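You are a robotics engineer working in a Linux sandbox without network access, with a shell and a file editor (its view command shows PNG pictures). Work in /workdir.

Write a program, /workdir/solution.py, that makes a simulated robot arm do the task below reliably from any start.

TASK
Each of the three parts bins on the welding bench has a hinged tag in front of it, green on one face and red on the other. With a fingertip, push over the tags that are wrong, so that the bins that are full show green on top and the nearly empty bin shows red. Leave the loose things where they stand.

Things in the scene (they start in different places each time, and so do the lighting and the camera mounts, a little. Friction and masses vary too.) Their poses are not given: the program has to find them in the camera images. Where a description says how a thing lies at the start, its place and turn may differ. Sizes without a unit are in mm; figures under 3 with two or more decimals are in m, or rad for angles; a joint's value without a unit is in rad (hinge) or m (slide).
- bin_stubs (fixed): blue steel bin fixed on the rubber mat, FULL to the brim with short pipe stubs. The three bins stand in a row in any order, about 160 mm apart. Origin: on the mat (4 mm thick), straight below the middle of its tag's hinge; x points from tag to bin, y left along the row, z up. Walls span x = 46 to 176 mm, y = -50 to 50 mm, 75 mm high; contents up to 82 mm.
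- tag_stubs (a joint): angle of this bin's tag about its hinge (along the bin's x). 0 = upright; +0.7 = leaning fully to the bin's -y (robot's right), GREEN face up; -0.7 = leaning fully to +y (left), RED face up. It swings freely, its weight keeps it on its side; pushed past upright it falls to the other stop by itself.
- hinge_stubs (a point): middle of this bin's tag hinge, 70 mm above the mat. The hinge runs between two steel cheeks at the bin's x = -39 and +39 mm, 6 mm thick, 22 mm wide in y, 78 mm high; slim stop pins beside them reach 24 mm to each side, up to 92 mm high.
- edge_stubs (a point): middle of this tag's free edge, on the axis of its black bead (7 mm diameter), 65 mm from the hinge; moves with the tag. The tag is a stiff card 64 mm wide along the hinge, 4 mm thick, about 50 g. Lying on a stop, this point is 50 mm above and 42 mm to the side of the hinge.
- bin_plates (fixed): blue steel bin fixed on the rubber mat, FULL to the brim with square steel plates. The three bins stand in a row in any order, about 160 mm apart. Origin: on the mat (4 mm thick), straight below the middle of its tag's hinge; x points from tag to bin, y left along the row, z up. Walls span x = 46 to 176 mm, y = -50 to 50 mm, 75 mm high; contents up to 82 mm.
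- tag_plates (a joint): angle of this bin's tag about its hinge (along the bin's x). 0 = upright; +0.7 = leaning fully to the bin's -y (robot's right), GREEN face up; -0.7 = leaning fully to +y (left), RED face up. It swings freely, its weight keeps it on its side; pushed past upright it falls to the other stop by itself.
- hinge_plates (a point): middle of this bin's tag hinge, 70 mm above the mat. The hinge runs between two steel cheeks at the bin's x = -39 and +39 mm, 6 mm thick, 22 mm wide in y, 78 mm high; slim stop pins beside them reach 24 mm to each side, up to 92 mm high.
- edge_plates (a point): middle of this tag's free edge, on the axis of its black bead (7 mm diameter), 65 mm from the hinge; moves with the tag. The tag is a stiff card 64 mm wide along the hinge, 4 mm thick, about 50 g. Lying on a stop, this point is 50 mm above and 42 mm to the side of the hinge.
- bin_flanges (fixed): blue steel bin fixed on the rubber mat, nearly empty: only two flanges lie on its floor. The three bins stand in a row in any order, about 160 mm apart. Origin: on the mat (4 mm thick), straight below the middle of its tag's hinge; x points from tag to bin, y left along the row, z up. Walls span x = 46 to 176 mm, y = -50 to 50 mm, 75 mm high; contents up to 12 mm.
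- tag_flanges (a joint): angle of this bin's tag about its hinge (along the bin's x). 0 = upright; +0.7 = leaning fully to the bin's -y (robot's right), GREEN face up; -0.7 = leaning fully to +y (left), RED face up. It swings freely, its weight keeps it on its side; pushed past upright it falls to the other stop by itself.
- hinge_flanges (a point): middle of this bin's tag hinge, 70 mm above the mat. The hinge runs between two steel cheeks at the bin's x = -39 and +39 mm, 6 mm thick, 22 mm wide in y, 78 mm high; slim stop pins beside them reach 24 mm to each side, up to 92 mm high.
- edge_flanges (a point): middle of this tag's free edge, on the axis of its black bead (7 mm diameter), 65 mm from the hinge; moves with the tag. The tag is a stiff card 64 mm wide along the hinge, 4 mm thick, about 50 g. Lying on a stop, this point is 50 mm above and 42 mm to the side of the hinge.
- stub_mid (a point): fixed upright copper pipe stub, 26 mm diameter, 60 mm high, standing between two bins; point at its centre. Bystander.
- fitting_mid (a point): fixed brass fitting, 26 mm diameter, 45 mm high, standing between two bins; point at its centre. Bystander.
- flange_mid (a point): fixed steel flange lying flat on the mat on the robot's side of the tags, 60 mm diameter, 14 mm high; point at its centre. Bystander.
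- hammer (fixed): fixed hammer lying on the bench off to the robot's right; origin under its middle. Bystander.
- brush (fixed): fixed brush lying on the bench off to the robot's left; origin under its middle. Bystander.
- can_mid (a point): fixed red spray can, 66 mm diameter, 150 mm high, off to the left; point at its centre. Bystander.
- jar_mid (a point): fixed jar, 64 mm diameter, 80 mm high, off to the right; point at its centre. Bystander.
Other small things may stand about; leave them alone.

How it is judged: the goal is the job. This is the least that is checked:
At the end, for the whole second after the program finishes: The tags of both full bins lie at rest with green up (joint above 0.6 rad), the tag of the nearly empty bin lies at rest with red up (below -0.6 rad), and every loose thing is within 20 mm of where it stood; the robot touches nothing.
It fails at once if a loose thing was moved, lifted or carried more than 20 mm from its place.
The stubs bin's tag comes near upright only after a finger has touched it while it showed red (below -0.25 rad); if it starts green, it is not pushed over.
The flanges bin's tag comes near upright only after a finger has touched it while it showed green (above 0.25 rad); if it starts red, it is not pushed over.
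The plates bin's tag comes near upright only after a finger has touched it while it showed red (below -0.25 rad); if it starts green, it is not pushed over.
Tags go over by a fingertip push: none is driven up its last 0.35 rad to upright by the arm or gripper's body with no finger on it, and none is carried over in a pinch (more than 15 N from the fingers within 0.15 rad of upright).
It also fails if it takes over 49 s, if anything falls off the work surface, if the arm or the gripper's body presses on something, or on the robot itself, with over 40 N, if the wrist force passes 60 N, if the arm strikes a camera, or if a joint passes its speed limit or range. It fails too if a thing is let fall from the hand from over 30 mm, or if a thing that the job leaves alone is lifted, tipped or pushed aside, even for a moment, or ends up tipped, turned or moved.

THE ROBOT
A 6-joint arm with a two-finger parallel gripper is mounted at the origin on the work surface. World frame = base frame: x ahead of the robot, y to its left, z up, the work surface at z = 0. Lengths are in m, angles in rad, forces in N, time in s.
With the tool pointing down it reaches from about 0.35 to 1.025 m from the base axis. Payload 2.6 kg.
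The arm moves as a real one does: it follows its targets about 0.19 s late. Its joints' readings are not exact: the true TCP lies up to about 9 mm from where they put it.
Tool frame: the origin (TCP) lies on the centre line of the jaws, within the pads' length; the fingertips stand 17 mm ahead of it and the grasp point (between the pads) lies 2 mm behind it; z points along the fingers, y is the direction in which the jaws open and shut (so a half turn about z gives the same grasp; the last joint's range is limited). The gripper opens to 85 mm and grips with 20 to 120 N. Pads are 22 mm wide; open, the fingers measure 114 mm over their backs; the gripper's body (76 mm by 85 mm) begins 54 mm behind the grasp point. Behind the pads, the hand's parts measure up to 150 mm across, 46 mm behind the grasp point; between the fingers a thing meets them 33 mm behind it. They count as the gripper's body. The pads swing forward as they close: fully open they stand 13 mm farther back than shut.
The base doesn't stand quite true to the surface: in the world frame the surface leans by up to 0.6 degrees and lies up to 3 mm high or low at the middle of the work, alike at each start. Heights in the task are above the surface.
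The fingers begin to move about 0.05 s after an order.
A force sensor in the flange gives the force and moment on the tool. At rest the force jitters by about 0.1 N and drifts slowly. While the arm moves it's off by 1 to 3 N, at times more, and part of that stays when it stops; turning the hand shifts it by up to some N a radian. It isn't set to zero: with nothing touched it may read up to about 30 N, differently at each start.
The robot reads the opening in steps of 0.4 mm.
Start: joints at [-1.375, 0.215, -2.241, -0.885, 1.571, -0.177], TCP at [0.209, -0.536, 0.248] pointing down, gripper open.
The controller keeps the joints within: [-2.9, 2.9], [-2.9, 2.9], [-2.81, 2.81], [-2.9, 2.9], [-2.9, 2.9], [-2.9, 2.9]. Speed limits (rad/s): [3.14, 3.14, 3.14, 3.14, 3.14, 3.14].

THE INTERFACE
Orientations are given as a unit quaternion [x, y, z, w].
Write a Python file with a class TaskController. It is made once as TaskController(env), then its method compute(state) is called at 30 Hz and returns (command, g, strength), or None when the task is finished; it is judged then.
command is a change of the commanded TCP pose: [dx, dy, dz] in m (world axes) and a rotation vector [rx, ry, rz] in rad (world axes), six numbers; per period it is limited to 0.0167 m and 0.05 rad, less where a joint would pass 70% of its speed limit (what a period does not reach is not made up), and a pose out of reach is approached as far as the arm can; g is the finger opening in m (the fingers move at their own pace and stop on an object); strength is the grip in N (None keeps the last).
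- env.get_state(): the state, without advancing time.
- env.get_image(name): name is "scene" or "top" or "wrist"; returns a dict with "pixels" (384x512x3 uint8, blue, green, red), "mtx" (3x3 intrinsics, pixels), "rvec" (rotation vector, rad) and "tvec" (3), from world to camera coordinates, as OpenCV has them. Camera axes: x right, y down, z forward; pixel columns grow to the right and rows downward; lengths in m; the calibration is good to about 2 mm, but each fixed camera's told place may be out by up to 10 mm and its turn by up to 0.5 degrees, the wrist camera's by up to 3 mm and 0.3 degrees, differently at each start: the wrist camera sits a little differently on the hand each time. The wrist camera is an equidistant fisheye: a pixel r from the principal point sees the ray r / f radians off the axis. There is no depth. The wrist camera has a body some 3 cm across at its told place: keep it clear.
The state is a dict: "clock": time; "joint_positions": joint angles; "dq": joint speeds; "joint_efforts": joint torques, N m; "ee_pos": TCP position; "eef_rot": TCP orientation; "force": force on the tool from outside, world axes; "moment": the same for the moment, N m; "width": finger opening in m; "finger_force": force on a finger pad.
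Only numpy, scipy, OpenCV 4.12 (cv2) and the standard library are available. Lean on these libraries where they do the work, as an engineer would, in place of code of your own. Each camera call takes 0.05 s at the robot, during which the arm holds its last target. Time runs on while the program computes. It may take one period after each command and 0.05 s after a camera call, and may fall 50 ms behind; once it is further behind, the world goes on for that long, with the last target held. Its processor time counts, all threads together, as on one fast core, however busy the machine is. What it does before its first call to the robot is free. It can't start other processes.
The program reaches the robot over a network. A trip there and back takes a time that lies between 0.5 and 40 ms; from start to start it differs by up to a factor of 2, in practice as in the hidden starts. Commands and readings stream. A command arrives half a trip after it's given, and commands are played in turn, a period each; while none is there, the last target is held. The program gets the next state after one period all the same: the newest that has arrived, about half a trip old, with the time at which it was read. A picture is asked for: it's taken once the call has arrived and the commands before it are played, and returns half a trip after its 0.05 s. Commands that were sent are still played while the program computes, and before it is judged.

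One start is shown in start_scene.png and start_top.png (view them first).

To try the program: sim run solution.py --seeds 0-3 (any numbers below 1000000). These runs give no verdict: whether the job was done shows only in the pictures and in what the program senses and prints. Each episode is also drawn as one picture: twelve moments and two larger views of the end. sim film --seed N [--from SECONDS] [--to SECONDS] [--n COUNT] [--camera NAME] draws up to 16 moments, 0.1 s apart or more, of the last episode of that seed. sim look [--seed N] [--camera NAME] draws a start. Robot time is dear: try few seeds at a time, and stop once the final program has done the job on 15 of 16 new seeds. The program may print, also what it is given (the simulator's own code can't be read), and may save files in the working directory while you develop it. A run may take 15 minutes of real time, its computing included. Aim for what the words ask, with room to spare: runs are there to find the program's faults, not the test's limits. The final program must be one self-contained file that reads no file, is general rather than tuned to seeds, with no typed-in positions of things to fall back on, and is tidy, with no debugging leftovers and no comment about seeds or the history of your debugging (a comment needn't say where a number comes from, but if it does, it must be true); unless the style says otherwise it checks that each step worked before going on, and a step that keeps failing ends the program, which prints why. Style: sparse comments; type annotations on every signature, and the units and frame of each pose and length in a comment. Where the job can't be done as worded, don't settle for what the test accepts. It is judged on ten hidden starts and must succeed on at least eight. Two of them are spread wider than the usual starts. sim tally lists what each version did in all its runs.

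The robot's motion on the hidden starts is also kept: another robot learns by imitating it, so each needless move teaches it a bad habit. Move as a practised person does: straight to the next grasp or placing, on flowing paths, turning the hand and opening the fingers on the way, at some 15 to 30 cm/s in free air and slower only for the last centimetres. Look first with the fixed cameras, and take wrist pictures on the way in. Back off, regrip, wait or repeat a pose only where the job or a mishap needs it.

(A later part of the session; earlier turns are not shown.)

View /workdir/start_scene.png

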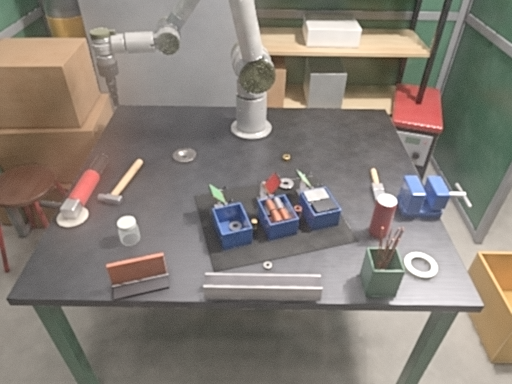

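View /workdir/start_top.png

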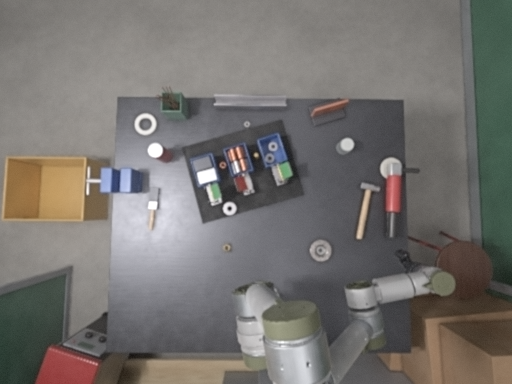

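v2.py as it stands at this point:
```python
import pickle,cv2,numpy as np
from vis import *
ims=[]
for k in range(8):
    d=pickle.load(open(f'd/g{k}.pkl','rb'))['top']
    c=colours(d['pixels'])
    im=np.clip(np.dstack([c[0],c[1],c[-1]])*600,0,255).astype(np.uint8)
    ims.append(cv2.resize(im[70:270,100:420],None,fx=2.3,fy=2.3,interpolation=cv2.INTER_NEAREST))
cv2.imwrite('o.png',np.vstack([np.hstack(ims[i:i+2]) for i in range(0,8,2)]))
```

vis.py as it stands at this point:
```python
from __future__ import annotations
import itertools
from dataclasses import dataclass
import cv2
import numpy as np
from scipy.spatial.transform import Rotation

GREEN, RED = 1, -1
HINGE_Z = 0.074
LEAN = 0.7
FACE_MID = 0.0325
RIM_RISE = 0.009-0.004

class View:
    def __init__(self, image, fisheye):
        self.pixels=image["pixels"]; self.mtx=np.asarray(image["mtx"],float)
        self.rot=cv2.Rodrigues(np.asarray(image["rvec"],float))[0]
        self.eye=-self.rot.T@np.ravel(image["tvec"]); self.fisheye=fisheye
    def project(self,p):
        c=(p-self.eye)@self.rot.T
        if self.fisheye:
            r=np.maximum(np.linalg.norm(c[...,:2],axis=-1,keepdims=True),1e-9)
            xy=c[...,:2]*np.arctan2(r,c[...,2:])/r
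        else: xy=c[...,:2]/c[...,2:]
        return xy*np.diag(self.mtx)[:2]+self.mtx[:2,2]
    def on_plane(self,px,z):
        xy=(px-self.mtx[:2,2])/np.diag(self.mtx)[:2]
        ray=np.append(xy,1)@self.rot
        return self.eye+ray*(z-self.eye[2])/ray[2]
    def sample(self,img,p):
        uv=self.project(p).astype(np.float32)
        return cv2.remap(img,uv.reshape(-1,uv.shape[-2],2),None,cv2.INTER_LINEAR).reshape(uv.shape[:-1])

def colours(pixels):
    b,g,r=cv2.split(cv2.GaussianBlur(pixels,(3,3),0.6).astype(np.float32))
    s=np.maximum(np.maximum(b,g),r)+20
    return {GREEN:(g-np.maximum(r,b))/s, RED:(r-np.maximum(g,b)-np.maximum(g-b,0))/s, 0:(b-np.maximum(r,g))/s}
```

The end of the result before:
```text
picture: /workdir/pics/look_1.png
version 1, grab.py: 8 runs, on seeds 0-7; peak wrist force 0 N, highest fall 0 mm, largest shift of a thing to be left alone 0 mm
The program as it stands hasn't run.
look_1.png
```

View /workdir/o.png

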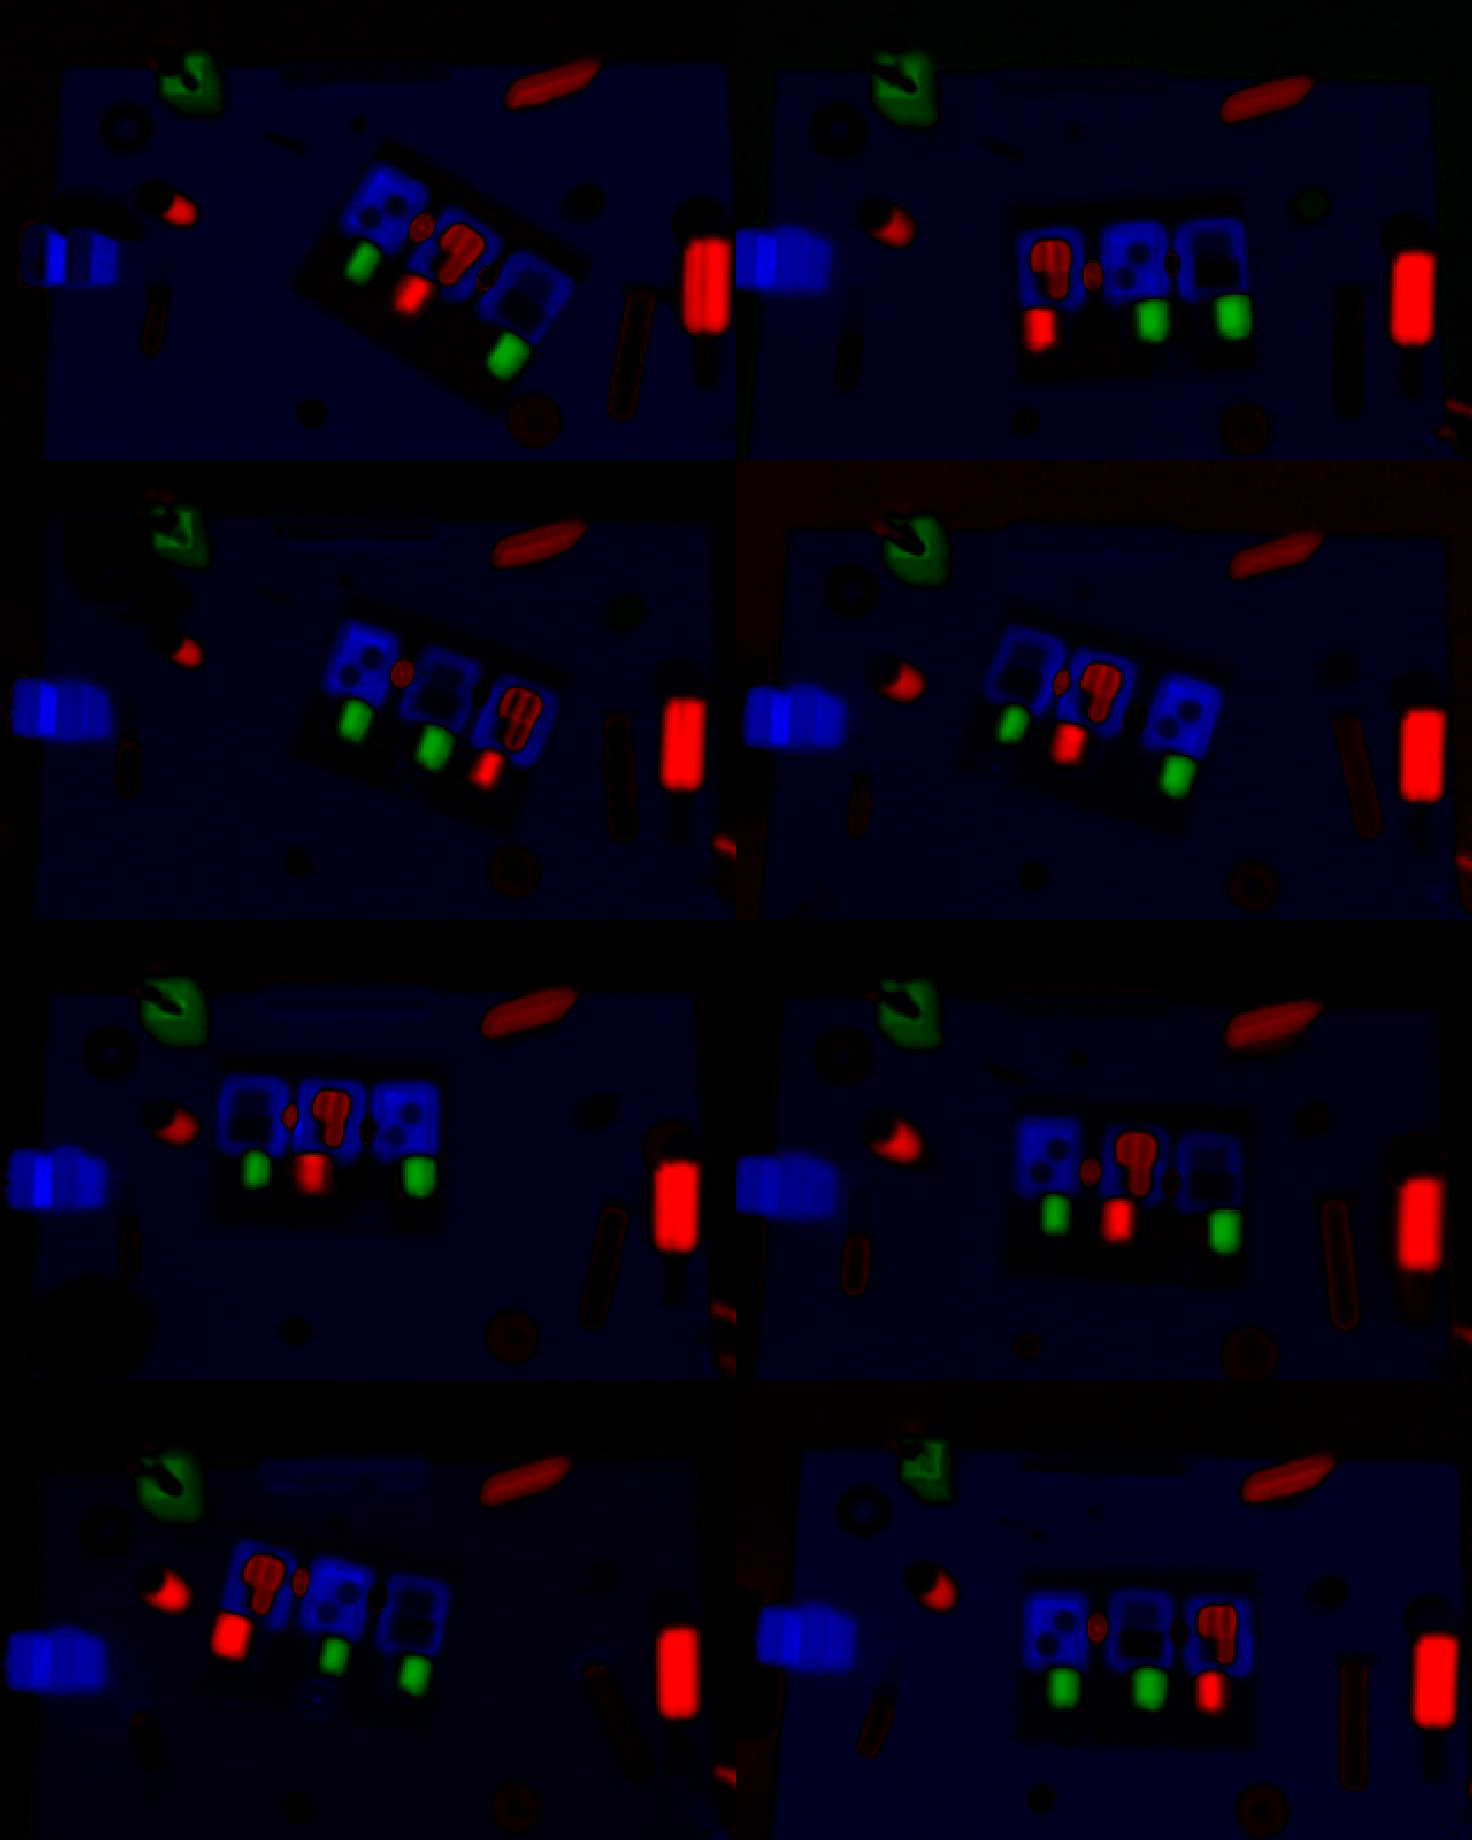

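```bash
cd /workdir; sed -i 's/-np.maximum(g-b,0))/-2*np.maximum(g-b,0))/' vis.py; cat >> vis.py <<'E'

def to_world(origin,yaw,local):
    c,s=np.cos(yaw),np.sin(yaw)
    return origin+np.asarray(local)@np.array([[c,s,0],[-s,c,0],[0,0,1]])
def face_mid(side):
    return np.array([0,-side*(FACE_MID*np.sin(LEAN)-.002*np.cos(LEAN)),FACE_MID*np.cos(LEAN)+.002*np.sin(LEAN)])
def ring(g):
    a=np.linspace(-1,1,9); x,y=.062+g,.047+g
    p=[(t*x,s*y) for t in a for s in(-1,1)]+[(s*x,t*y) for t in a[1:-1] for s in(-1,1)]
    return np.array([(.111+u,v,.005) for u,v in p])
RIM=ring(0);OUT=ring(.025)
INSIDE=np.array([(x,y,.005) for x in np.linspace(.068,.154,9) for y in np.linspace(-.028,.028,7)])
YAWS=np.radians(np.arange(-80,81,2))
def survey(v):
    col=colours(v.pixels); c=[]
    for side in (GREEN,RED):
        n,lab,st,cen=cv2.connectedComponentsWithStats((col[side]>.12).astype(np.uint8))
        for i in range(1,n):
            if not 25<st[i,4]<450: continue
            ys,xs=np.nonzero(lab==i); w=col[side][ys,xs]; pk=w.max(); w=np.clip(w-.4*pk,0,.3*pk)
            mid=v.on_plane(np.array([xs@w,ys@w])/w.sum(),HINGE_Z+face_mid(side)[2])
            pts=np.array([to_world(mid,y,np.vstack([RIM,OUT])-face_mid(side)) for y in YAWS])
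            b=np.clip(v.sample(col[0],pts),0,.25)
            sc=b[:,:len(RIM)].mean(1)-b[:,len(RIM):].mean(1)
            c.append((side,mid,sc,pk,st[i,4]))
    return c,col
if __name__=="__main__":
    import pickle,time
    for k in range(8):
        v=View(pickle.load(open(f'd/g{k}.pkl','rb'))['top'],False)
        t=time.time();c,col=survey(v);print(k,time.time()-t)
        for side,mid,sc,pk,a in c:
            y=YAWS[sc.argmax()];h=to_world(mid,y,-face_mid(side))
            ins=v.sample(col[0],to_world(h,y,INSIDE)[None])
            print('  ',side,h.round(3),round(np.degrees(y)),sc.max().round(3),round(pk,2),a,'in',np.clip(ins,0,1).mean().round(3))
E
python3 vis.py
```

```text
0 0.026320219039916992
   1 [0.952 0.389 0.074] -80 0.004 0.17 39 in 0.002
   1 [0.877 0.437 0.074] 58 0.008 0.18 37 in 0.031
   1 [0.557 0.072 0.074] -32 0.172 0.25 130 in 0.156
   1 [ 0.382 -0.198  0.074] -32 0.106 0.27 199 in 0.039
   -1 [ 0.85  -0.289  0.074] -78 0.006 0.17 93 in 0.047
   -1 [0.646 0.387 0.074] 8 0.019 0.35 110 in 0.054
   -1 [ 0.593 -0.144  0.074] 70 0.06 0.25 113 in 0.08
   -1 [ 0.474 -0.056  0.074] -36 0.105 0.41 175 in 0.005
   -1 [ 0.288 -0.735  0.074] 28 0.003 0.26 151 in 0.004
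1 0.01580643653869629
   1 [0.897 0.394 0.074] 80 0.003 0.16 33 in 0.016
   1 [0.855 0.437 0.074] 54 0.006 0.17 53 in 0.02
   1 [ 0.448 -0.209  0.074] 8 0.101 0.29 218 in 0.026
   1 [ 0.439 -0.057  0.074] 6 0.176 0.29 182 in 0.167
   -1 [0.608 0.39  0.074] 18 0.01 0.29 117 in 0.045
   -1 [0.549 0.103 0.074] -54 0.033 0.26 85 in 0.087
   -1 [0.424 0.113 0.074] 2 0.121 0.4 206 in 0.006
   -1 [ 0.274 -0.743  0.074] 46 0.006 0.25 80 in 0.005
2 0.01406550407409668
   1 [0.94  0.378 0.074] -78 0.005 0.15 27 in 0.008
   1 [0.541 0.053 0.074] -18 0.183 0.27 151 in 0.164
   1 [ 0.49  -0.1    0.074] -18 0.1 0.27 172 in 0.034
   -1 [0.654 0.342 0.074] -14 0.011 0.29 84 in 0.037
   -1 [ 0.562 -0.317  0.074] 72 0.024 0.24 38 in 0.079
   -1 [ 0.438 -0.242  0.074] -20 0.09 0.42 146 in 0.004
   -1 [ 0.309 -0.863  0.074] -18 0.0 0.24 77 in 0.0
   -1 [ 0.29  -0.761  0.074] 32 0.003 0.31 215 in 0.005
3 0.02350759506225586
   1 [0.9   0.38  0.074] 80 0.004 0.15 35 in 0.019
   1 [0.553 0.212 0.074] -20 0.114 0.26 117 in 0.04
   1 [ 0.458 -0.103  0.074] -18 0.179 0.28 170 in 0.178
   1 [-0.26   1.01   0.074] -30 0.0 0.13 34 in 0.0
   -1 [0.649 0.015 0.074] 78 0.035 0.25 104 in 0.109
   -1 [0.603 0.395 0.074] -74 0.016 0.32 132 in 0.048
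   -1 [0.508 0.066 0.074] -18 0.132 0.45 183 in 0.007
   -1 [ 0.282 -0.83   0.074] -80 0.0 0.21 57 in 0.0
   -1 [ 0.278 -0.745  0.074] 32 0.002 0.26 151 in 0.004
4 0.02379631996154785
   1 [1.387 1.183 0.074] -80 0.0 0.14 323 in 0.0
   1 [1.41  0.934 0.074] -80 0.0 0.12 37 in 0.0
   1 [ 1.385 -1.147  0.074] -80 0.0 0.13 280 in 0.0
   1 [0.894 0.38  0.074] 78 0.005 0.21 36 in 0.019
   1 [0.866 0.43  0.074] 46 0.005 0.19 39 in 0.011
   1 [0.572 0.244 0.074] -4 0.12 0.25 111 in 0.041
   1 [ 0.555 -0.07   0.074] 0 0.173 0.27 174 in 0.195
   1 [ 0.032 -1.03   0.074] 72 0.0 0.15 45 in 0.0
   -1 [0.67  0.069 0.074] -80 0.05 0.24 67 in 0.198
   -1 [0.678 0.139 0.074] 10 0.023 0.16 28 in 0.032
   -1 [0.635 0.362 0.074] -58 0.036 0.27 116 in 0.085
   -1 [0.569 0.097 0.074] -6 0.144 0.39 154 in 0.012
   -1 [ 0.28  -0.741  0.074] 34 0.002 0.23 73 in 0.004
5 0.01594686508178711
   1 [0.502 0.118 0.074] -2 0.134 0.25 129 in 0.137
   1 [ 0.475 -0.2    0.074] 2 0.075 0.27 186 in 0.028
   1 [-0.066  1.053  0.074] -2 0.0 0.13 43 in 0.0
   1 [-0.164  1.014  0.074] -80 0.0 0.14 355 in 0.0
   -1 [ 0.876 -0.26   0.074] 78 0.006 0.14 39 in 0.026
   -1 [0.631 0.373 0.074] 12 0.011 0.38 192 in 0.036
   -1 [ 0.612 -0.057  0.074] -80 0.025 0.21 78 in 0.077
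   -1 [ 0.491 -0.04   0.074] -6 0.066 0.44 212 in 0.006
   -1 [ 0.275 -0.78   0.074] 54 0.002 0.17 28 in 0.001
6 0.026401281356811523
   1 [ 1.384 -1.178  0.074] -80 0.0 0.14 101 in 0.0
   1 [ 1.243 -1.167  0.074] -80 0.0 0.13 75 in 0.0
   1 [1.103 1.15  0.074] -80 0.0 0.12 36 in 0.0
   1 [1.056 1.073 0.074] -80 0.0 0.12 31 in 0.0
   1 [0.903 0.382 0.074] 80 0.002 0.15 31 in 0.008
   1 [0.852 0.421 0.074] 80 0.004 0.16 29 in 0.018
   1 [0.888 1.168 0.074] -80 0.0 0.13 27 in 0.0
   1 [0.545 0.094 0.074] -14 0.181 0.25 111 in 0.171
   1 [ 0.504 -0.058  0.074] -12 0.108 0.27 140 in 0.03
   -1 [ 0.859 -0.335  0.074] -80 0.002 0.14 42 in 0.023
   -1 [0.69  0.197 0.074] -74 0.031 0.23 79 in 0.144
   -1 [0.655 0.371 0.074] -38 0.028 0.44 189 in 0.035
   -1 [0.636 0.212 0.074] -76 0.052 0.15 26 in 0.166
   -1 [0.579 0.254 0.074] -18 0.088 0.53 275 in 0.012
   -1 [ 0.285 -0.821  0.074] -80 0.0 0.16 33 in 0.0
   -1 [ 0.282 -0.733  0.074] 36 0.001 0.26 155 in 0.003
7 0.017640113830566406
   1 [ 0.469 -0.034  0.074] 0 0.108 0.26 181 in 0.031
   1 [0.465 0.129 0.074] 0 0.155 0.25 150 in 0.15
   -1 [ 0.855 -0.314  0.074] -80 0.01 0.19 184 in 0.052
   -1 [0.626 0.336 0.074] -30 0.013 0.31 117 in 0.055
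   -1 [ 0.591 -0.167  0.074] -70 0.015 0.24 41 in 0.074
   -1 [ 0.58  -0.224  0.074] -32 0.014 0.23 42 in 0.05
   -1 [ 0.467 -0.186  0.074] 2 0.107 0.47 173 in 0.006
   -1 [ 0.288 -0.842  0.074] -54 0.002 0.25 88 in 0.012
   -1 [ 0.283 -0.749  0.074] 36 0.005 0.34 222 in 0.008
```

```bash
cd /workdir; cat > hover.py <<'E'
import sys,pickle,os,time
exec(open('/workdir/vis.py').read().split('if __name__')[0].replace('from __future__ import annotations',''))
class TaskController:
    def __init__(s,env): s.env=env; s.g=s.run(); s.log=[]; s.pics=[]
    def compute(s,st):
        s.st=st; r=next(s.g,None)
        if r is not None: s.log.append((st,s.p.copy()))
        return r
    def pic(s,lab): s.pics.append((lab,s.st,s.env.get_image('wrist')))
    def move(s,p,yaw,T,shots=()):
        p0=s.p.copy();r0=s.r;rv=(Rotation.from_euler('xz',[np.pi,yaw])*r0.inv()).as_rotvec();n=int(T*30);u0=0
        for i in range(1,n+1):
            u=(1-np.cos(np.pi*i/n))/2
            s.p=p0+u*(p-p0)
            yield np.r_[(u-u0)*(p-p0),(u-u0)*rv],0.,20.
            u0=u
            if n-i in shots:s.pic('mov')
        s.r=Rotation.from_rotvec(rv)*r0
    def rest(s):
        for i in range(20): yield np.zeros(6),0.,20.
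        s.pic('rest')
    def run(s):
        top=s.env.get_image('top')
        c,_=survey(View(top,False)); c=sorted(c,key=lambda a:-a[2].max())[:3]
        yaw=YAWS[sum(a[2] for a in c).argmax()]
        tags=sorted([(a[0],to_world(a[1],yaw,-face_mid(a[0]))) for a in c],key=lambda t:t[1][1])
        s.p=s.st['ee_pos'].copy();s.r=Rotation.from_quat(s.st['eef_rot'])
        yield from s.move(to_world(tags[0][1],yaw,[0,-.07,.15]),yaw,2.6,(30,20,10))
        yield from s.rest()
        yield from s.move(to_world(tags[1][1],yaw,[0,0,.115]),yaw,1.3,(18,))
        yield from s.rest()
        yield from s.move(to_world(tags[2][1],yaw,[0,0.07,.115]),yaw,1.3,(18,))
        yield from s.rest()
        pickle.dump(dict(top=top,tags=tags,yaw=yaw,log=s.log,pics=s.pics),open(f'/workdir/d/h{int(abs(tags[0][1][1])*1e4)}.pkl','wb'))
E
sim run hover.py --seeds 0-1; ls d
cat > v3.py <<'E'
import pickle,cv2,numpy as np,glob
import matplotlib; matplotlib.use('Agg'); import matplotlib.pyplot as plt
E
python3 v3.py
```

```text
seed 0: ran (9.07 s)
  peaks (forces smoothed over 0.04 s; joint_speed as a share of its limit): {'wrist_N': 1.83, 'joint_speed': 0.2}
seed 1: ran (9.05 s)
  peaks (forces smoothed over 0.04 s; joint_speed as a share of its limit): {'wrist_N': 1.58, 'joint_speed': 0.2}
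seed 0 drawn, picture: /workdir/pics/film_10_0.png
seed 1 drawn, picture: /workdir/pics/film_10_1.png
2 run
g0.pkl
g1.pkl
g2.pkl
g3.pkl
g4.pkl
g5.pkl
g6.pkl
g7.pkl
h1029.pkl
h2088.pkl
Traceback (most recent call last):
  File "/workdir/v3.py", line 2, in <module>
    import matplotlib; matplotlib.use('Agg'); import matplotlib.pyplot as plt
    ^^^^^^^^^^^^^^^^^
ModuleNotFoundError: No module named 'matplotlib'
```

```bash
cd /workdir; cat > v3.py <<'E'
import pickle,cv2,numpy as np,glob
from vis import *
np.set_printoptions(precision=4,suppress=True,linewidth=150)
def face(side,lo=0.004,hi=.0615):
    u=np.array([0,-side*np.sin(LEAN),np.cos(LEAN)]);n=np.array([0,side*np.cos(LEAN),np.sin(LEAN)])
    return np.array([[x,0,0]+r*u+.002*n for x,r in((-.032,lo),(.032,lo),(.032,hi),(-.032,hi))])
for j,f in enumerate(sorted(glob.glob('d/h*.pkl'))):
    d=pickle.load(open(f,'rb'));ims=[]
    for lab,st,im in d['pics']:
        v=View(im,True);p=im['pixels'].copy()
        for s,h in d['tags']:
            cv2.polylines(p,[v.project(to_world(h,d['yaw'],face(s))).round().astype(np.int32)],True,(0,255,255))
        ims.append(p)
    cv2.imwrite(f'o{j}.png',np.vstack([np.hstack((ims+[ims[0]*0])[i:i+3]) for i in range(0,9,3)]))
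    if j==0:
        for st,p in d['log'][:175]: print(round(st['clock'],3),p,(st['ee_pos']-p)*1000,round(st['width'],3))
E
python3 v3.py
```

View /workdir/o0.png

View /workdir/o1.png

```text
0.0 [ 0.2093 -0.5343  0.2472] [-0.092  -0.148   0.0094] 0.086
0.092 [ 0.2096 -0.5338  0.2471] [-0.3855 -0.6327  0.0978] 0.086
0.125 [ 0.2101 -0.5331  0.2471] [-0.8057 -1.3429  0.1136] 0.085
0.158 [ 0.2107 -0.5321  0.247 ] [-1.4566 -2.3926  0.1959] 0.081
0.192 [ 0.2115 -0.5308  0.2469] [-2.3116 -3.7123  0.2991] 0.076
0.225 [ 0.2125 -0.5291  0.2468] [-3.3042 -5.2977  0.4347] 0.072
0.258 [ 0.2137 -0.5272  0.2467] [-4.5009 -7.237   0.7214] 0.067
0.292 [ 0.2151 -0.5251  0.2466] [-5.8487 -9.4667  1.1926] 0.063
0.325 [ 0.2166 -0.5226  0.2464] [ -7.1415 -11.9192   1.8336] 0.058
0.358 [ 0.2183 -0.5198  0.2462] [ -8.1233 -14.6284   2.7624] 0.053
0.392 [ 0.2202 -0.5168  0.246 ] [ -9.1283 -17.1064   3.7157] 0.048
0.425 [ 0.2222 -0.5135  0.2458] [-10.1583 -18.9908   4.0896] 0.043
0.458 [ 0.2244 -0.51    0.2456] [-11.1353 -20.3825   3.9392] 0.038
0.492 [ 0.2268 -0.5062  0.2454] [-12.2174 -21.6264   3.5554] 0.032
0.525 [ 0.2293 -0.5021  0.2451] [-13.2177 -22.8634   3.2539] 0.027
0.558 [ 0.232  -0.4979  0.2448] [-14.1753 -24.223    3.1324] 0.021
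0.592 [ 0.2348 -0.4933  0.2446] [-15.0572 -25.6572   3.1302] 0.016
0.625 [ 0.2378 -0.4886  0.2443] [-15.9472 -27.2015   3.2714] 0.011
0.658 [ 0.2409 -0.4836  0.2439] [-16.8129 -28.6467   3.3175] 0.006
0.692 [ 0.2441 -0.4784  0.2436] [-17.657  -30.0607   3.3953] 0.001
0.725 [ 0.2475 -0.473   0.2433] [-18.4633 -31.4762   3.4908] 0.0
0.758 [ 0.2509 -0.4674  0.2429] [-19.2958 -32.8054   3.5207] 0.0
0.792 [ 0.2545 -0.4616  0.2425] [-20.0498 -34.1327   3.6357] 0.0
0.825 [ 0.2582 -0.4556  0.2422] [-20.8433 -35.416    3.7067] 0.0
0.858 [ 0.2621 -0.4495  0.2418] [-21.5501 -36.6348   3.7614] 0.0
0.892 [ 0.266  -0.4432  0.2414] [-22.2801 -37.8356   3.8679] 0.0
0.925 [ 0.27   -0.4368  0.241 ] [-22.938  -38.9388   3.9209] 0.0
0.958 [ 0.274  -0.4302  0.2405] [-23.5828 -40.0384   3.992 ] 0.0
0.992 [ 0.2782 -0.4235  0.2401] [-24.181  -41.0553   4.0772] 0.0
1.025 [ 0.2825 -0.4167  0.2397] [-24.7734 -42.0229   4.1417] 0.0
1.058 [ 0.2868 -0.4098  0.2393] [-25.3144 -42.9574   4.2136] 0.0
1.092 [ 0.2911 -0.4028  0.2388] [-25.8061 -43.7918   4.303 ] 0.0
1.125 [ 0.2955 -0.3957  0.2384] [-26.2838 -44.5793   4.3627] 0.0
1.158 [ 0.3    -0.3885  0.2379] [-26.6785 -45.2893   4.4524] 0.0
1.192 [ 0.3045 -0.3813  0.2374] [-27.0705 -45.9573   4.5553] 0.0
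1.225 [ 0.309 -0.374  0.237] [-27.3828 -46.5469   4.6627] 0.0
1.258 [ 0.3135 -0.3667  0.2365] [-27.683  -47.013    4.7135] 0.0
1.292 [ 0.3181 -0.3593  0.236 ] [-27.9231 -47.457    4.776 ] 0.0
1.325 [ 0.3227 -0.352   0.2356] [-28.1192 -47.8088   4.8374] 0.0
1.358 [ 0.3272 -0.3447  0.2351] [-28.2763 -48.0916   4.9026] 0.0
1.392 [ 0.3318 -0.3373  0.2347] [-28.3736 -48.289    4.9441] 0.0
1.425 [ 0.3363 -0.33    0.2342] [-28.4494 -48.408    4.9921] 0.0
1.458 [ 0.3409 -0.3227  0.2337] [-28.4471 -48.4608   5.0479] 0.0
1.492 [ 0.3454 -0.3155  0.2333] [-28.4344 -48.4296   5.0696] 0.0
1.525 [ 0.3498 -0.3083  0.2328] [-28.3487 -48.2971   5.0822] 0.0
1.558 [ 0.3542 -0.3012  0.2324] [-28.2254 -48.1119   5.1041] 0.0
1.592 [ 0.3586 -0.2942  0.2319] [-28.0544 -47.823    5.1109] 0.0
1.625 [ 0.3629 -0.2873  0.2315] [-27.8482 -47.5008   5.1108] 0.0
1.658 [ 0.3671 -0.2805  0.231 ] [-27.5874 -47.0461   5.0998] 0.0
1.758 [ 0.3713 -0.2738  0.2306] [-18.7773 -32.6377   4.2168] 0.0
1.792 [ 0.3754 -0.2672  0.2302] [-19.7037 -33.7102   4.2596] 0.0
1.825 [ 0.3794 -0.2608  0.2298] [-21.1592 -35.8893   4.3938] 0.0
1.858 [ 0.3833 -0.2545  0.2294] [-22.1583 -37.7622   4.5682] 0.0
1.892 [ 0.3871 -0.2484  0.229 ] [-22.7854 -38.8587   4.7108] 0.0
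1.925 [ 0.3908 -0.2424  0.2286] [-23.1145 -39.4887   4.8267] 0.0
1.958 [ 0.3944 -0.2366  0.2283] [-23.2046 -39.6756   4.8336] 0.0
1.992 [ 0.3979 -0.231   0.2279] [-23.0864 -39.4445   4.8087] 0.0
2.025 [ 0.4012 -0.2256  0.2276] [-22.7874 -38.8534   4.869 ] 0.0
2.058 [ 0.4045 -0.2204  0.2272] [-22.2922 -38.0845   5.0682] 0.0
2.15 [ 0.4076 -0.2154  0.2269] [-15.3269 -27.327    5.632 ] 0.0
2.183 [ 0.4105 -0.2107  0.2266] [-15.4316 -27.4278   6.1081] 0.0
2.217 [ 0.4133 -0.2062  0.2263] [-15.9203 -28.3123   6.5583] 0.0
2.25 [ 0.416  -0.2019  0.2261] [-16.126  -28.8866   6.9631] 0.0
2.283 [ 0.4185 -0.1978  0.2258] [-16.0586 -28.8677   7.2977] 0.0
2.317 [ 0.4209 -0.194   0.2256] [-15.7816 -28.4917   7.4647] 0.0
2.35 [ 0.4231 -0.1905  0.2253] [-15.4768 -27.7436   7.3394] 0.0
2.383 [ 0.4251 -0.1872  0.2251] [-15.0841 -26.5678   7.0529] 0.0
2.417 [ 0.427  -0.1842  0.2249] [-14.5854 -25.107    6.7151] 0.0
2.45 [ 0.4287 -0.1814  0.2248] [-13.9781 -23.5633   6.4012] 0.0
2.55 [ 0.4302 -0.179   0.2246] [ -9.6037 -14.0045   4.6417] 0.0
2.583 [ 0.4316 -0.1768  0.2245] [ -9.7262 -13.3273   3.8842] 0.0
2.617 [ 0.4328 -0.1749  0.2243] [ -9.9471 -12.9945   3.0663] 0.0
2.65 [ 0.4338 -0.1733  0.2242] [ -9.5715 -12.6334   2.6725] 0.0
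2.683 [ 0.4346 -0.1719  0.2242] [ -8.7991 -12.157    2.5846] 0.0
2.717 [ 0.4353 -0.1709  0.2241] [ -7.8543 -11.3916   2.5078] 0.0
2.75 [ 0.4357 -0.1702  0.224 ] [ -6.7996 -10.3258   2.3544] 0.0
2.783 [ 0.436  -0.1697  0.224 ] [-5.7571 -9.0204  2.1041] 0.0
2.817 [ 0.4361 -0.1696  0.224 ] [-4.6668 -7.5126  1.8679] 0.0
2.85 [ 0.4361 -0.1696  0.224 ] [-3.6188 -6.0421  1.673 ] 0.0
2.883 [ 0.4361 -0.1696  0.224 ] [-2.7362 -4.7692  1.4731] 0.0
2.917 [ 0.4361 -0.1696  0.224 ] [-2.0084 -3.7522  1.3376] 0.0
2.95 [ 0.4361 -0.1696  0.224 ] [-1.4427 -2.9681  1.2424] 0.0
2.983 [ 0.4361 -0.1696  0.224 ] [-1.0136 -2.4194  1.2037] 0.0
3.017 [ 0.4361 -0.1696  0.224 ] [-0.7351 -2.0285  1.132 ] 0.0
3.05 [ 0.4361 -0.1696  0.224 ] [-0.5052 -1.7897  1.1305] 0.0
3.083 [ 0.4361 -0.1696  0.224 ] [-0.3528 -1.59    1.1249] 0.0
3.117 [ 0.4361 -0.1696  0.224 ] [-0.2331 -1.5089  1.1338] 0.0
3.15 [ 0.4361 -0.1696  0.224 ] [-0.1967 -1.4288  1.0936] 0.0
3.183 [ 0.4361 -0.1696  0.224 ] [-0.1272 -1.3872  1.1139] 0.0
3.217 [ 0.4361 -0.1696  0.224 ] [-0.0801 -1.3728  1.129 ] 0.0
3.25 [ 0.4361 -0.1696  0.224 ] [-0.061  -1.342   1.1217] 0.0
3.283 [ 0.4361 -0.1696  0.224 ] [-0.0237 -1.3293  1.154 ] 0.0
3.317 [ 0.4361 -0.1696  0.224 ] [ 0.0108 -1.3217  1.1635] 0.0
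3.35 [ 0.4361 -0.1696  0.224 ] [ 0.0275 -1.3502  1.1733] 0.0
3.383 [ 0.4361 -0.1696  0.224 ] [ 0.0295 -1.3051  1.1645] 0.0
3.417 [ 0.4361 -0.1696  0.224 ] [ 0.0516 -1.2916  1.1606] 0.0
3.45 [ 0.4361 -0.1696  0.224 ] [ 0.0721 -1.27    1.1679] 0.0
3.483 [ 0.4361 -0.1696  0.224 ] [ 0.0639 -1.265   1.1706] 0.0
3.517 [ 0.4362 -0.1692  0.2239] [-0.0211 -1.6398  1.2457] 0.0
3.608 [ 0.4365 -0.168   0.2238] [-0.3612 -2.7412  1.4021] 0.0
3.642 [ 0.4371 -0.1661  0.2235] [-0.9312 -4.6231  1.6783] 0.0
3.675 [ 0.4379 -0.1635  0.2231] [-1.7119 -7.2454  2.0762] 0.0
3.708 [ 0.439  -0.1601  0.2226] [ -2.6712 -10.4766   2.5689] 0.0
3.742 [ 0.4402 -0.1561  0.222 ] [ -3.727  -14.1282   3.127 ] 0.0
3.775 [ 0.4416 -0.1513  0.2213] [ -4.7627 -18.1661   3.8882] 0.0
3.808 [ 0.4433 -0.146   0.2205] [ -5.6885 -22.4482   4.8027] 0.0
3.842 [ 0.4451 -0.14    0.2196] [ -6.6102 -26.7713   5.7127] 0.0
3.875 [ 0.4471 -0.1334  0.2186] [ -7.4298 -31.0342   6.6732] 0.0
3.908 [ 0.4493 -0.1263  0.2176] [ -8.1391 -35.2665   7.6839] 0.0
3.942 [ 0.4516 -0.1187  0.2164] [ -8.703  -39.3484   8.7502] 0.0
3.975 [ 0.454  -0.1107  0.2153] [ -9.3683 -43.1421   9.6424] 0.0
4.008 [ 0.4565 -0.1023  0.214 ] [-10.3619 -46.3876  10.1182] 0.0
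4.042 [ 0.4592 -0.0936  0.2127] [-11.4731 -49.2538  10.2821] 0.0
4.075 [ 0.4619 -0.0846  0.2114] [-12.4156 -51.9855  10.5313] 0.0
4.108 [ 0.4647 -0.0754  0.21  ] [-13.1132 -54.4426  10.898 ] 0.0
4.142 [ 0.4676 -0.0661  0.2086] [-13.69   -56.5807  11.2128] 0.0
4.175 [ 0.4705 -0.0566  0.2072] [-14.1066 -58.4085  11.5567] 0.0
4.208 [ 0.4733 -0.0472  0.2058] [-14.4484 -59.8533  11.7749] 0.0
4.242 [ 0.4762 -0.0377  0.2044] [-14.7769 -60.8852  11.8882] 0.0
4.275 [ 0.4791 -0.0284  0.203 ] [-15.264  -61.4277  11.744 ] 0.0
4.375 [ 0.4819 -0.0192  0.2016] [-12.5399 -42.9567   7.0032] 0.0
4.408 [ 0.4846 -0.0102  0.2003] [-14.0287 -44.7402   6.5732] 0.0
4.442 [ 0.4873 -0.0015  0.199 ] [-15.1845 -47.8091   6.8275] 0.0
4.475 [0.4898 0.0069 0.1978] [-15.63   -50.1022   7.4445] 0.0
4.508 [0.4923 0.0149 0.1966] [-15.8128 -51.282    7.9455] 0.0
4.542 [0.4946 0.0225 0.1954] [-15.783  -51.683    8.1551] 0.0
4.575 [0.4967 0.0296 0.1944] [-15.5665 -51.2199   8.0825] 0.0
4.608 [0.4987 0.0362 0.1934] [-15.1973 -49.9021   7.8067] 0.0
4.642 [0.5005 0.0422 0.1925] [-14.6248 -47.9472   7.4874] 0.0
4.675 [0.5022 0.0476 0.1917] [-13.9049 -45.4686   7.0368] 0.0
4.708 [0.5036 0.0523 0.191 ] [-13.0478 -42.5111   6.5419] 0.0
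4.742 [0.5049 0.0564 0.1904] [-12.0941 -39.1451   5.9793] 0.0
4.775 [0.5059 0.0597 0.1899] [-11.0689 -35.485    5.3451] 0.0
4.808 [0.5067 0.0623 0.1895] [ -9.936  -31.5066   4.7047] 0.0
4.842 [0.5073 0.0642 0.1892] [ -8.732  -27.3024   4.0319] 0.0
4.875 [0.5076 0.0654 0.1891] [ -7.5422 -22.8655   3.2777] 0.0
4.908 [0.5077 0.0658 0.189 ] [ -6.2087 -18.2967   2.5746] 0.0
4.942 [0.5077 0.0658 0.189 ] [ -4.9863 -13.9672   1.8718] 0.0
4.975 [0.5077 0.0658 0.189 ] [ -3.9116 -10.3566   1.3429] 0.0
5.008 [0.5077 0.0658 0.189 ] [-2.981  -7.5044  0.9976] 0.0
5.042 [0.5077 0.0658 0.189 ] [-2.196  -5.3713  0.8378] 0.0
5.075 [0.5077 0.0658 0.189 ] [-1.5849 -3.8571  0.7696] 0.0
5.108 [0.5077 0.0658 0.189 ] [-1.1311 -2.8604  0.79  ] 0.0
5.142 [0.5077 0.0658 0.189 ] [-0.8142 -2.1641  0.8032] 0.0
5.175 [0.5077 0.0658 0.189 ] [-0.605  -1.7416  0.8574] 0.0
5.208 [0.5077 0.0658 0.189 ] [-0.4164 -1.4768  0.9198] 0.0
5.242 [0.5077 0.0658 0.189 ] [-0.2609 -1.3367  1.0107] 0.0
5.275 [0.5077 0.0658 0.189 ] [-0.1304 -1.2412  1.1042] 0.0
5.308 [0.5077 0.0658 0.189 ] [-0.0444 -1.2069  1.1249] 0.0
5.342 [0.5077 0.0658 0.189 ] [ 0.0112 -1.1608  1.154 ] 0.0
5.375 [0.5077 0.0658 0.189 ] [ 0.0853 -1.1277  1.2069] 0.0
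5.408 [0.5077 0.0658 0.189 ] [ 0.1146 -1.1196  1.2152] 0.0
5.442 [0.5077 0.0658 0.189 ] [ 0.1527 -1.0761  1.2266] 0.0
5.475 [0.5077 0.0658 0.189 ] [ 0.177  -1.072   1.2287] 0.0
5.508 [0.5077 0.0658 0.189 ] [ 0.188  -1.0121  1.2016] 0.0
5.542 [0.5077 0.0658 0.189 ] [ 0.1832 -1.0732  1.2175] 0.0
5.575 [0.5077 0.0658 0.189 ] [ 0.1801 -1.1519  1.205 ] 0.0
5.608 [0.5078 0.0661 0.189 ] [ 0.0855 -1.499   1.2187] 0.0
5.708 [0.5082 0.0671 0.189 ] [-0.2567 -2.4814  1.1617] 0.0
5.742 [0.5087 0.0689 0.189 ] [-0.7649 -4.2028  1.1995] 0.0
5.775 [0.5094 0.0713 0.189 ] [-1.5106 -6.5586  1.1877] 0.0
5.808 [0.5104 0.0743 0.189 ] [-2.3892 -9.4757  1.2108] 0.0
5.842 [0.5115 0.078  0.189 ] [ -3.4095 -12.7988   1.2316] 0.0
5.875 [0.5129 0.0823 0.189 ] [ -4.4302 -16.3799   1.301 ] 0.0
5.908 [0.5144 0.0871 0.189 ] [ -5.4272 -20.0566   1.4646] 0.0
5.942 [0.5161 0.0926 0.189 ] [ -6.3893 -23.8074   1.6617] 0.0
5.975 [0.5179 0.0985 0.189 ] [ -7.2317 -27.5064   1.9784] 0.0
6.008 [0.5199 0.105  0.189 ] [ -7.974  -31.0975   2.343 ] 0.0
6.042 [0.5221 0.1118 0.189 ] [ -8.7157 -34.5251   2.6563] 0.0
6.075 [0.5243 0.1191 0.189 ] [ -9.6894 -37.7756   2.658 ] 0.0
6.108 [0.5267 0.1267 0.189 ] [-10.8547 -40.7737   2.3439] 0.0
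6.142 [0.5292 0.1346 0.189 ] [-11.9566 -43.5009   2.0498] 0.0
6.175 [0.5317 0.1427 0.189 ] [-12.8448 -46.0476   1.8758] 0.0
6.208 [0.5343 0.1511 0.189 ] [-13.5699 -48.2484   1.8115] 0.0
6.242 [0.537  0.1595 0.189 ] [-14.1219 -50.2235   1.8297] 0.0
```

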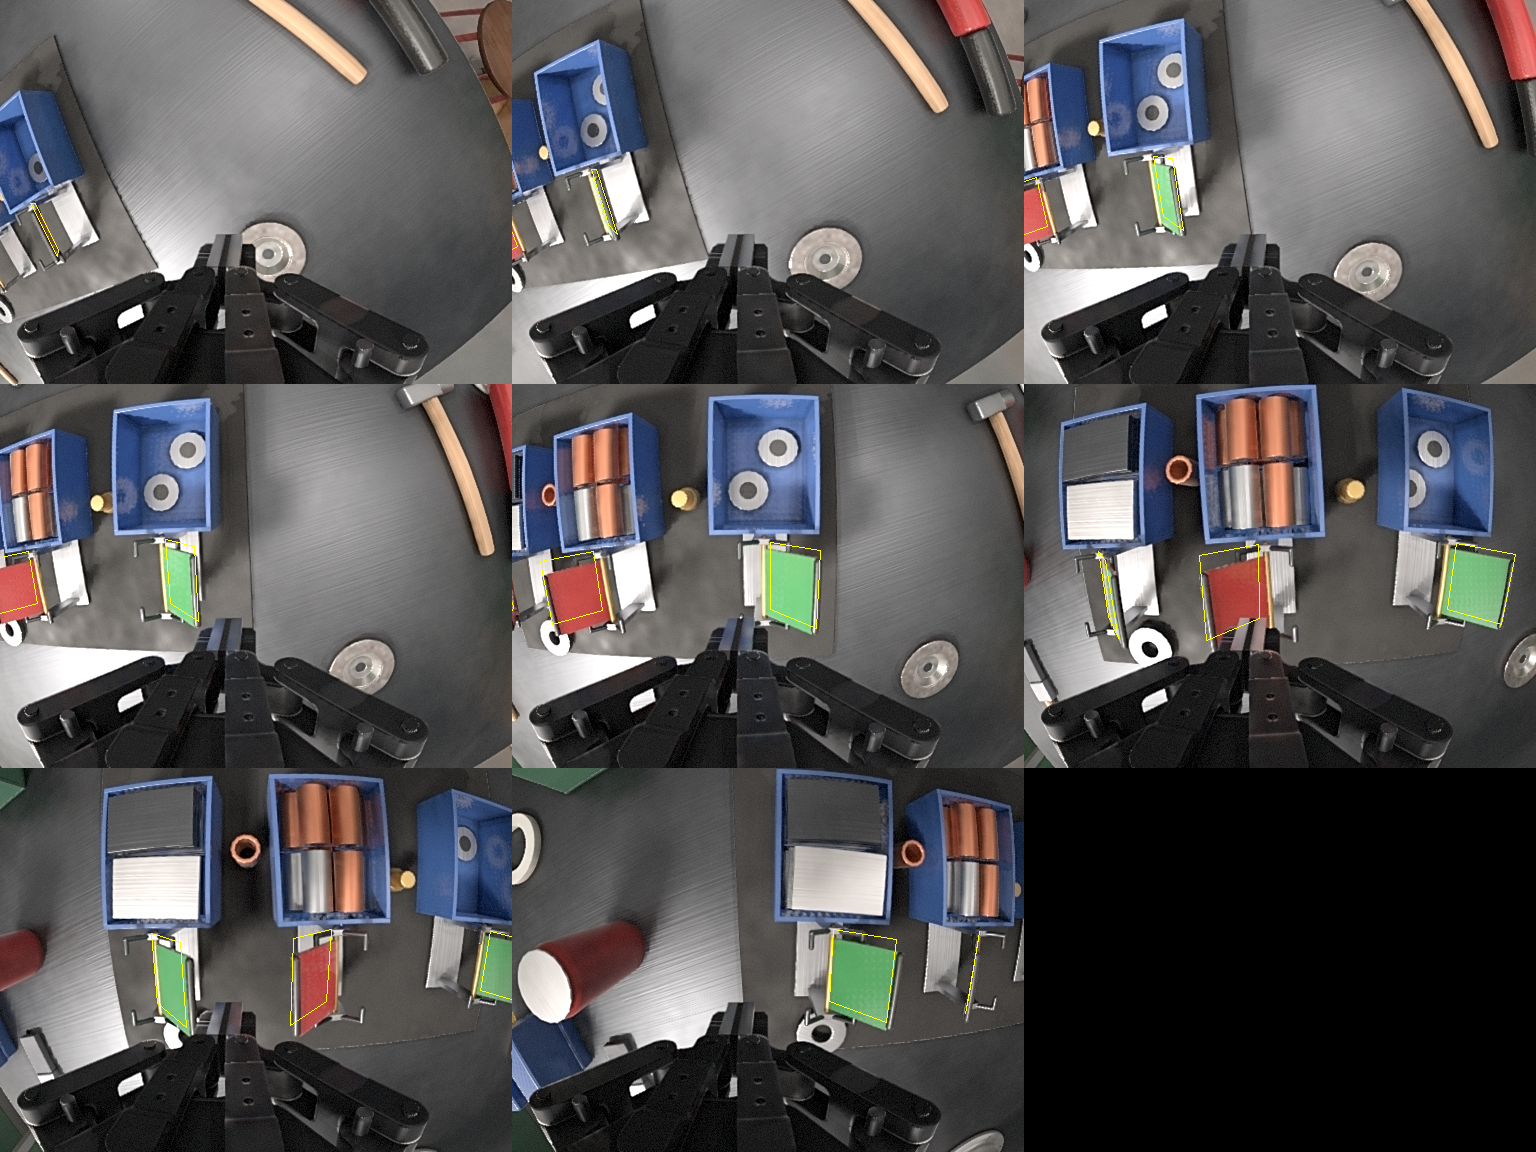

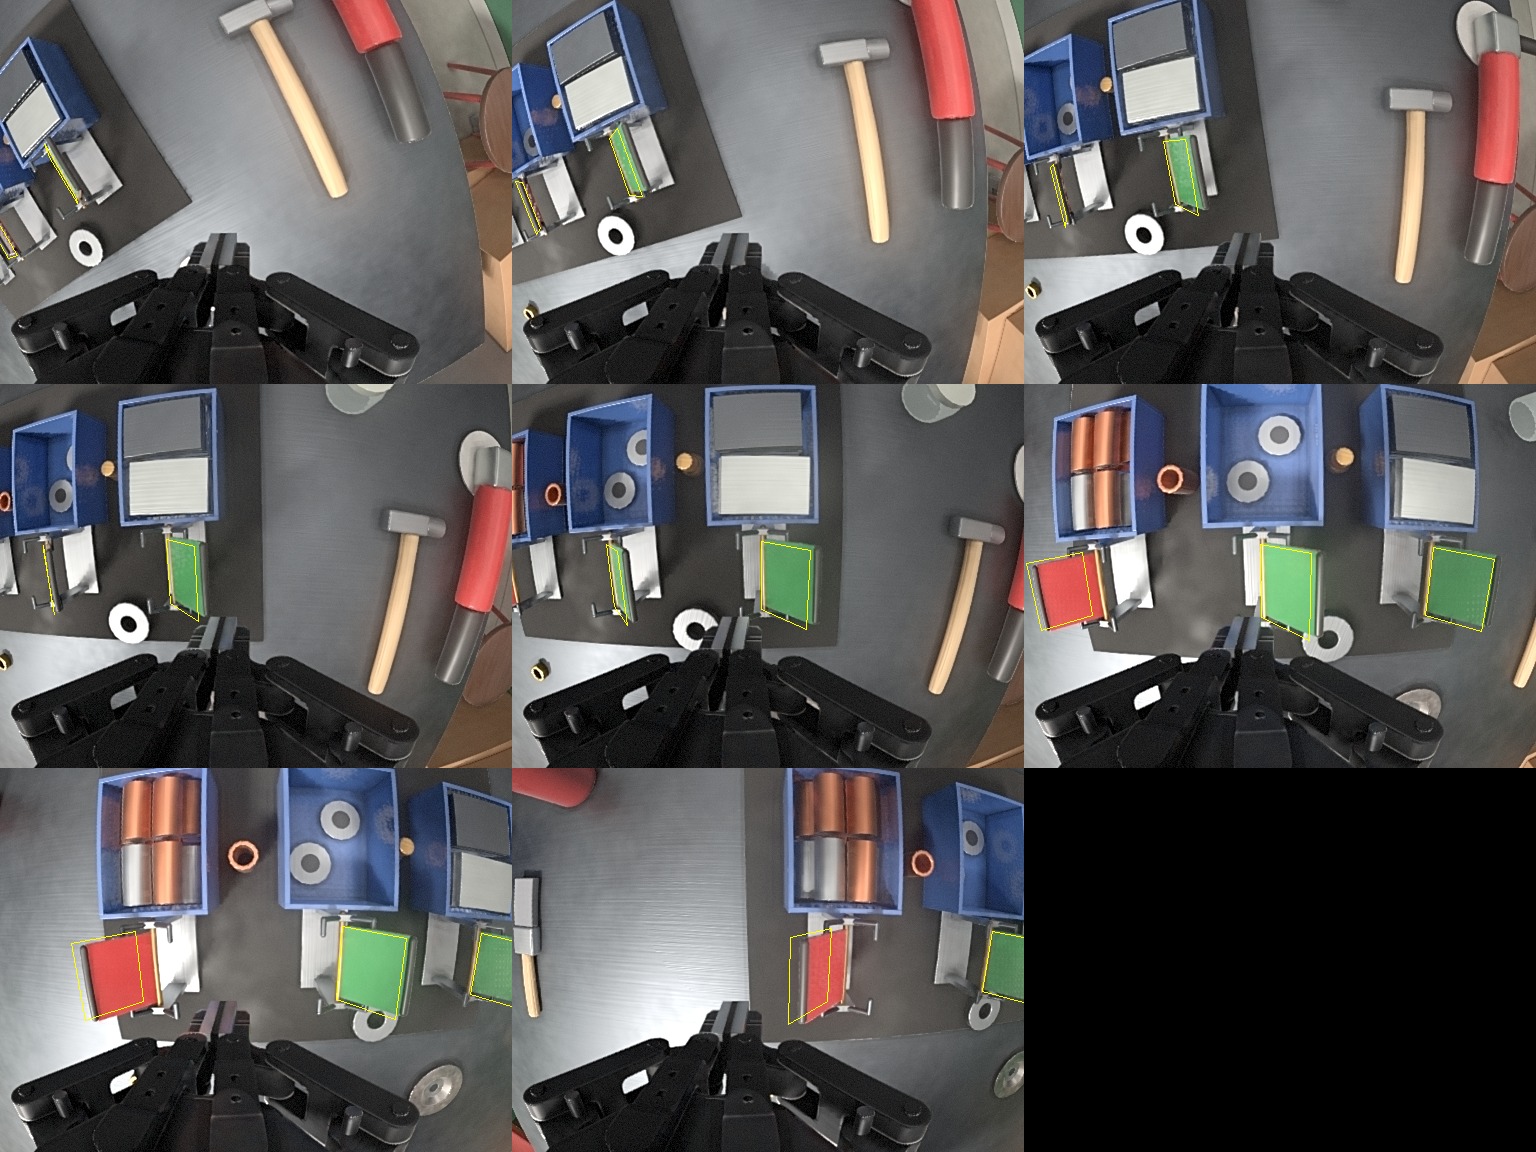

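```bash
cd /workdir; cat > v4.py <<'E'
import pickle,cv2,numpy as np,glob,time
from vis import *
from scipy.optimize import least_squares
np.set_printoptions(precision=1,suppress=True,linewidth=150)
def face(side,lo=0.004,hi=.0615,w=.032):
    u=np.array([0,-side*np.sin(LEAN),np.cos(LEAN)]);n=np.array([0,side*np.cos(LEAN),np.sin(LEAN)])
    return np.array([[x,0,0]+r*u+.002*n for x,r in((-w,lo),(w,lo),(w,hi),(-w,hi))])
def rays(v,px):
    xy=(px-v.mtx[:2,2])/v.mtx[0,0];t=np.linalg.norm(xy,axis=1,keepdims=True)
    return np.hstack([xy*np.sinc(t/np.pi),np.cos(t)])@v.rot
def outline(v,s,h,yaw):
    b,g,r=cv2.split(cv2.GaussianBlur(v.pixels,(3,3),.6).astype(np.float32))
    c=g-np.maximum(r,b) if s==1 else r-np.maximum(g,b)-2*np.maximum(g-b,0)
    q=v.project(to_world(h,yaw,face(s)));m=np.zeros(c.shape,np.uint8);cv2.fillConvexPoly(m,q.round().astype(np.int32),1)
    if m.sum()<900:return None
    lv=np.percentile(c[m>0],75)
    if lv<12:return None
    n,lab=cv2.connectedComponents((c>.5*lv).astype(np.uint8))
    k=np.bincount(lab[m>0],minlength=n)[1:].argmax()+1
    ct=max(cv2.findContours((lab==k).astype(np.uint8),cv2.RETR_EXTERNAL,cv2.CHAIN_APPROX_NONE)[0],key=len)[:,0].astype(float)
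    ok=(ct[:,0]>1)&(ct[:,0]<510)&~((ct[:,1]>228)&(abs(ct[:,0]-224)<45))
    return rays(v,ct[ok]),lv
def res(v,R,s,h,yaw,*dims):
    c=to_world(h,yaw,face(s,*dims))-v.eye
    n=np.cross(c,np.roll(c,-1,0));n/=np.linalg.norm(n,axis=1,keepdims=True);n*=-np.sign(n@c.mean(0))[:,None]
    return (R@n.T).max(1)*v.mtx[0,0]+.45
for j,f in enumerate(sorted(glob.glob('d/h*.pkl'))):
    d=pickle.load(open(f,'rb'))
    for s,h in d['tags']:
        obs=[]
        for i,(lab,st,im) in enumerate(d['pics']):
            v=View(im,True);o=outline(v,s,h,d['yaw'])
            if o is None or len(o[0])<100:continue
            R,lv=o;obs.append((v,R));t=time.time()
            r=least_squares(lambda p:res(v,R,s,h+p[:3]/1e3,d['yaw']+p[3]/57.3),np.zeros(4),loss='soft_l1')
            print(j,s,i,lab,len(R),int(lv),r.x,'rms',np.std(r.fun).round(2),round((time.time()-t)*1e3))
        r=least_squares(lambda p:np.concatenate([res(v,R,s,h+p[:3]/1e3,d['yaw']+p[3]/57.3,*(p[4:]/1e3)) for v,R in obs]),np.r_[np.zeros(4),4,61.5,32],loss='soft_l1')
        print('  ALL',r.x,np.std(r.fun).round(2))
E
python3 v4.py
```

```text
0 1 2 mov 151 69 [-5.6 10.  -9.1 -0.1] rms 0.45 11
0 1 3 rest 152 74 [-5.7  7.7 -6.6 -0.3] rms 0.37 6
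0 1 4 mov 211 77 [-5.   5.7 -1.9  0.3] rms 0.3 7
0 1 5 rest 238 63 [-4.8  4.7 -3.9  0.4] rms 0.4 9
0 1 6 mov 111 54 [-5.1  3.2 -4.6  1. ] rms 0.31 6
  ALL [ -0.6  16.3 -14.8  -0.   21.2  78.4  31.5] 0.61
0 -1 3 rest 118 116 [-12.5   0.6  -1.4   1.4] rms 0.36 9
0 -1 4 mov 209 110 [-12.7   1.9  -6.    3. ] rms 0.38 9
0 -1 5 rest 149 93 [-13.   -1.4  -7.8   2.9] rms 0.34 9
0 -1 6 mov 208 102 [-12.7  -3.8  -8.    3.6] rms 0.56 7
  ALL [-9.6  5.5  8.8  2.7 -7.9 47.6 31.8] 0.66
0 1 6 mov 149 65 [-10.5   2.   -6.1  -0.9] rms 0.5 8
0 1 7 rest 256 65 [-8.6  1.  -3.4 -0.9] rms 0.35 7
  ALL [ -7.2   6.5 -11.   -0.8  13.2  70.7  32. ] 0.56
1 1 2 mov 171 57 [ 1.9 -2.6 -5.2  1.3] rms 0.32 7
1 1 3 rest 180 60 [ 1.8 -3.2 -5.9  0.8] rms 0.37 7
1 1 4 mov 231 58 [ 2.5 -3.6 -1.8  1.4] rms 0.34 7
1 1 5 rest 247 48 [ 2.2 -2.7 -2.1  1.7] rms 0.35 5
1 1 6 mov 122 47 [ 2.5 -2.1 -1.5  1.7] rms 0.3 4
  ALL [  6.1 -45.5  46.8   1.3 -61.5  -3.7  32. ] 0.42
1 1 5 rest 219 74 [ 0.7 -3.7 -2.8  0.8] rms 0.4 6
1 1 6 mov 264 69 [ 0.9 -3.8 -3.1  1. ] rms 0.45 5
1 1 7 rest 119 42 [ 1.2 -5.2 -3.2  1.7] rms 0.31 5
  ALL [ 1.8 -9.3  4.7  0.8 -4.9 52.5 31.6] 0.44
1 -1 5 rest 228 134 [ -1.7 -10.   -5.1  -0.3] rms 0.32 8
1 -1 6 mov 255 137 [ -1.5 -11.   -6.5   0.4] rms 0.43 7
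1 -1 7 rest 216 121 [ -0.3 -13.8  -4.9   0.6] rms 0.36 9
  ALL [  0.1 -13.4  -2.3   0.3   5.2  61.5  31.6] 0.42
```

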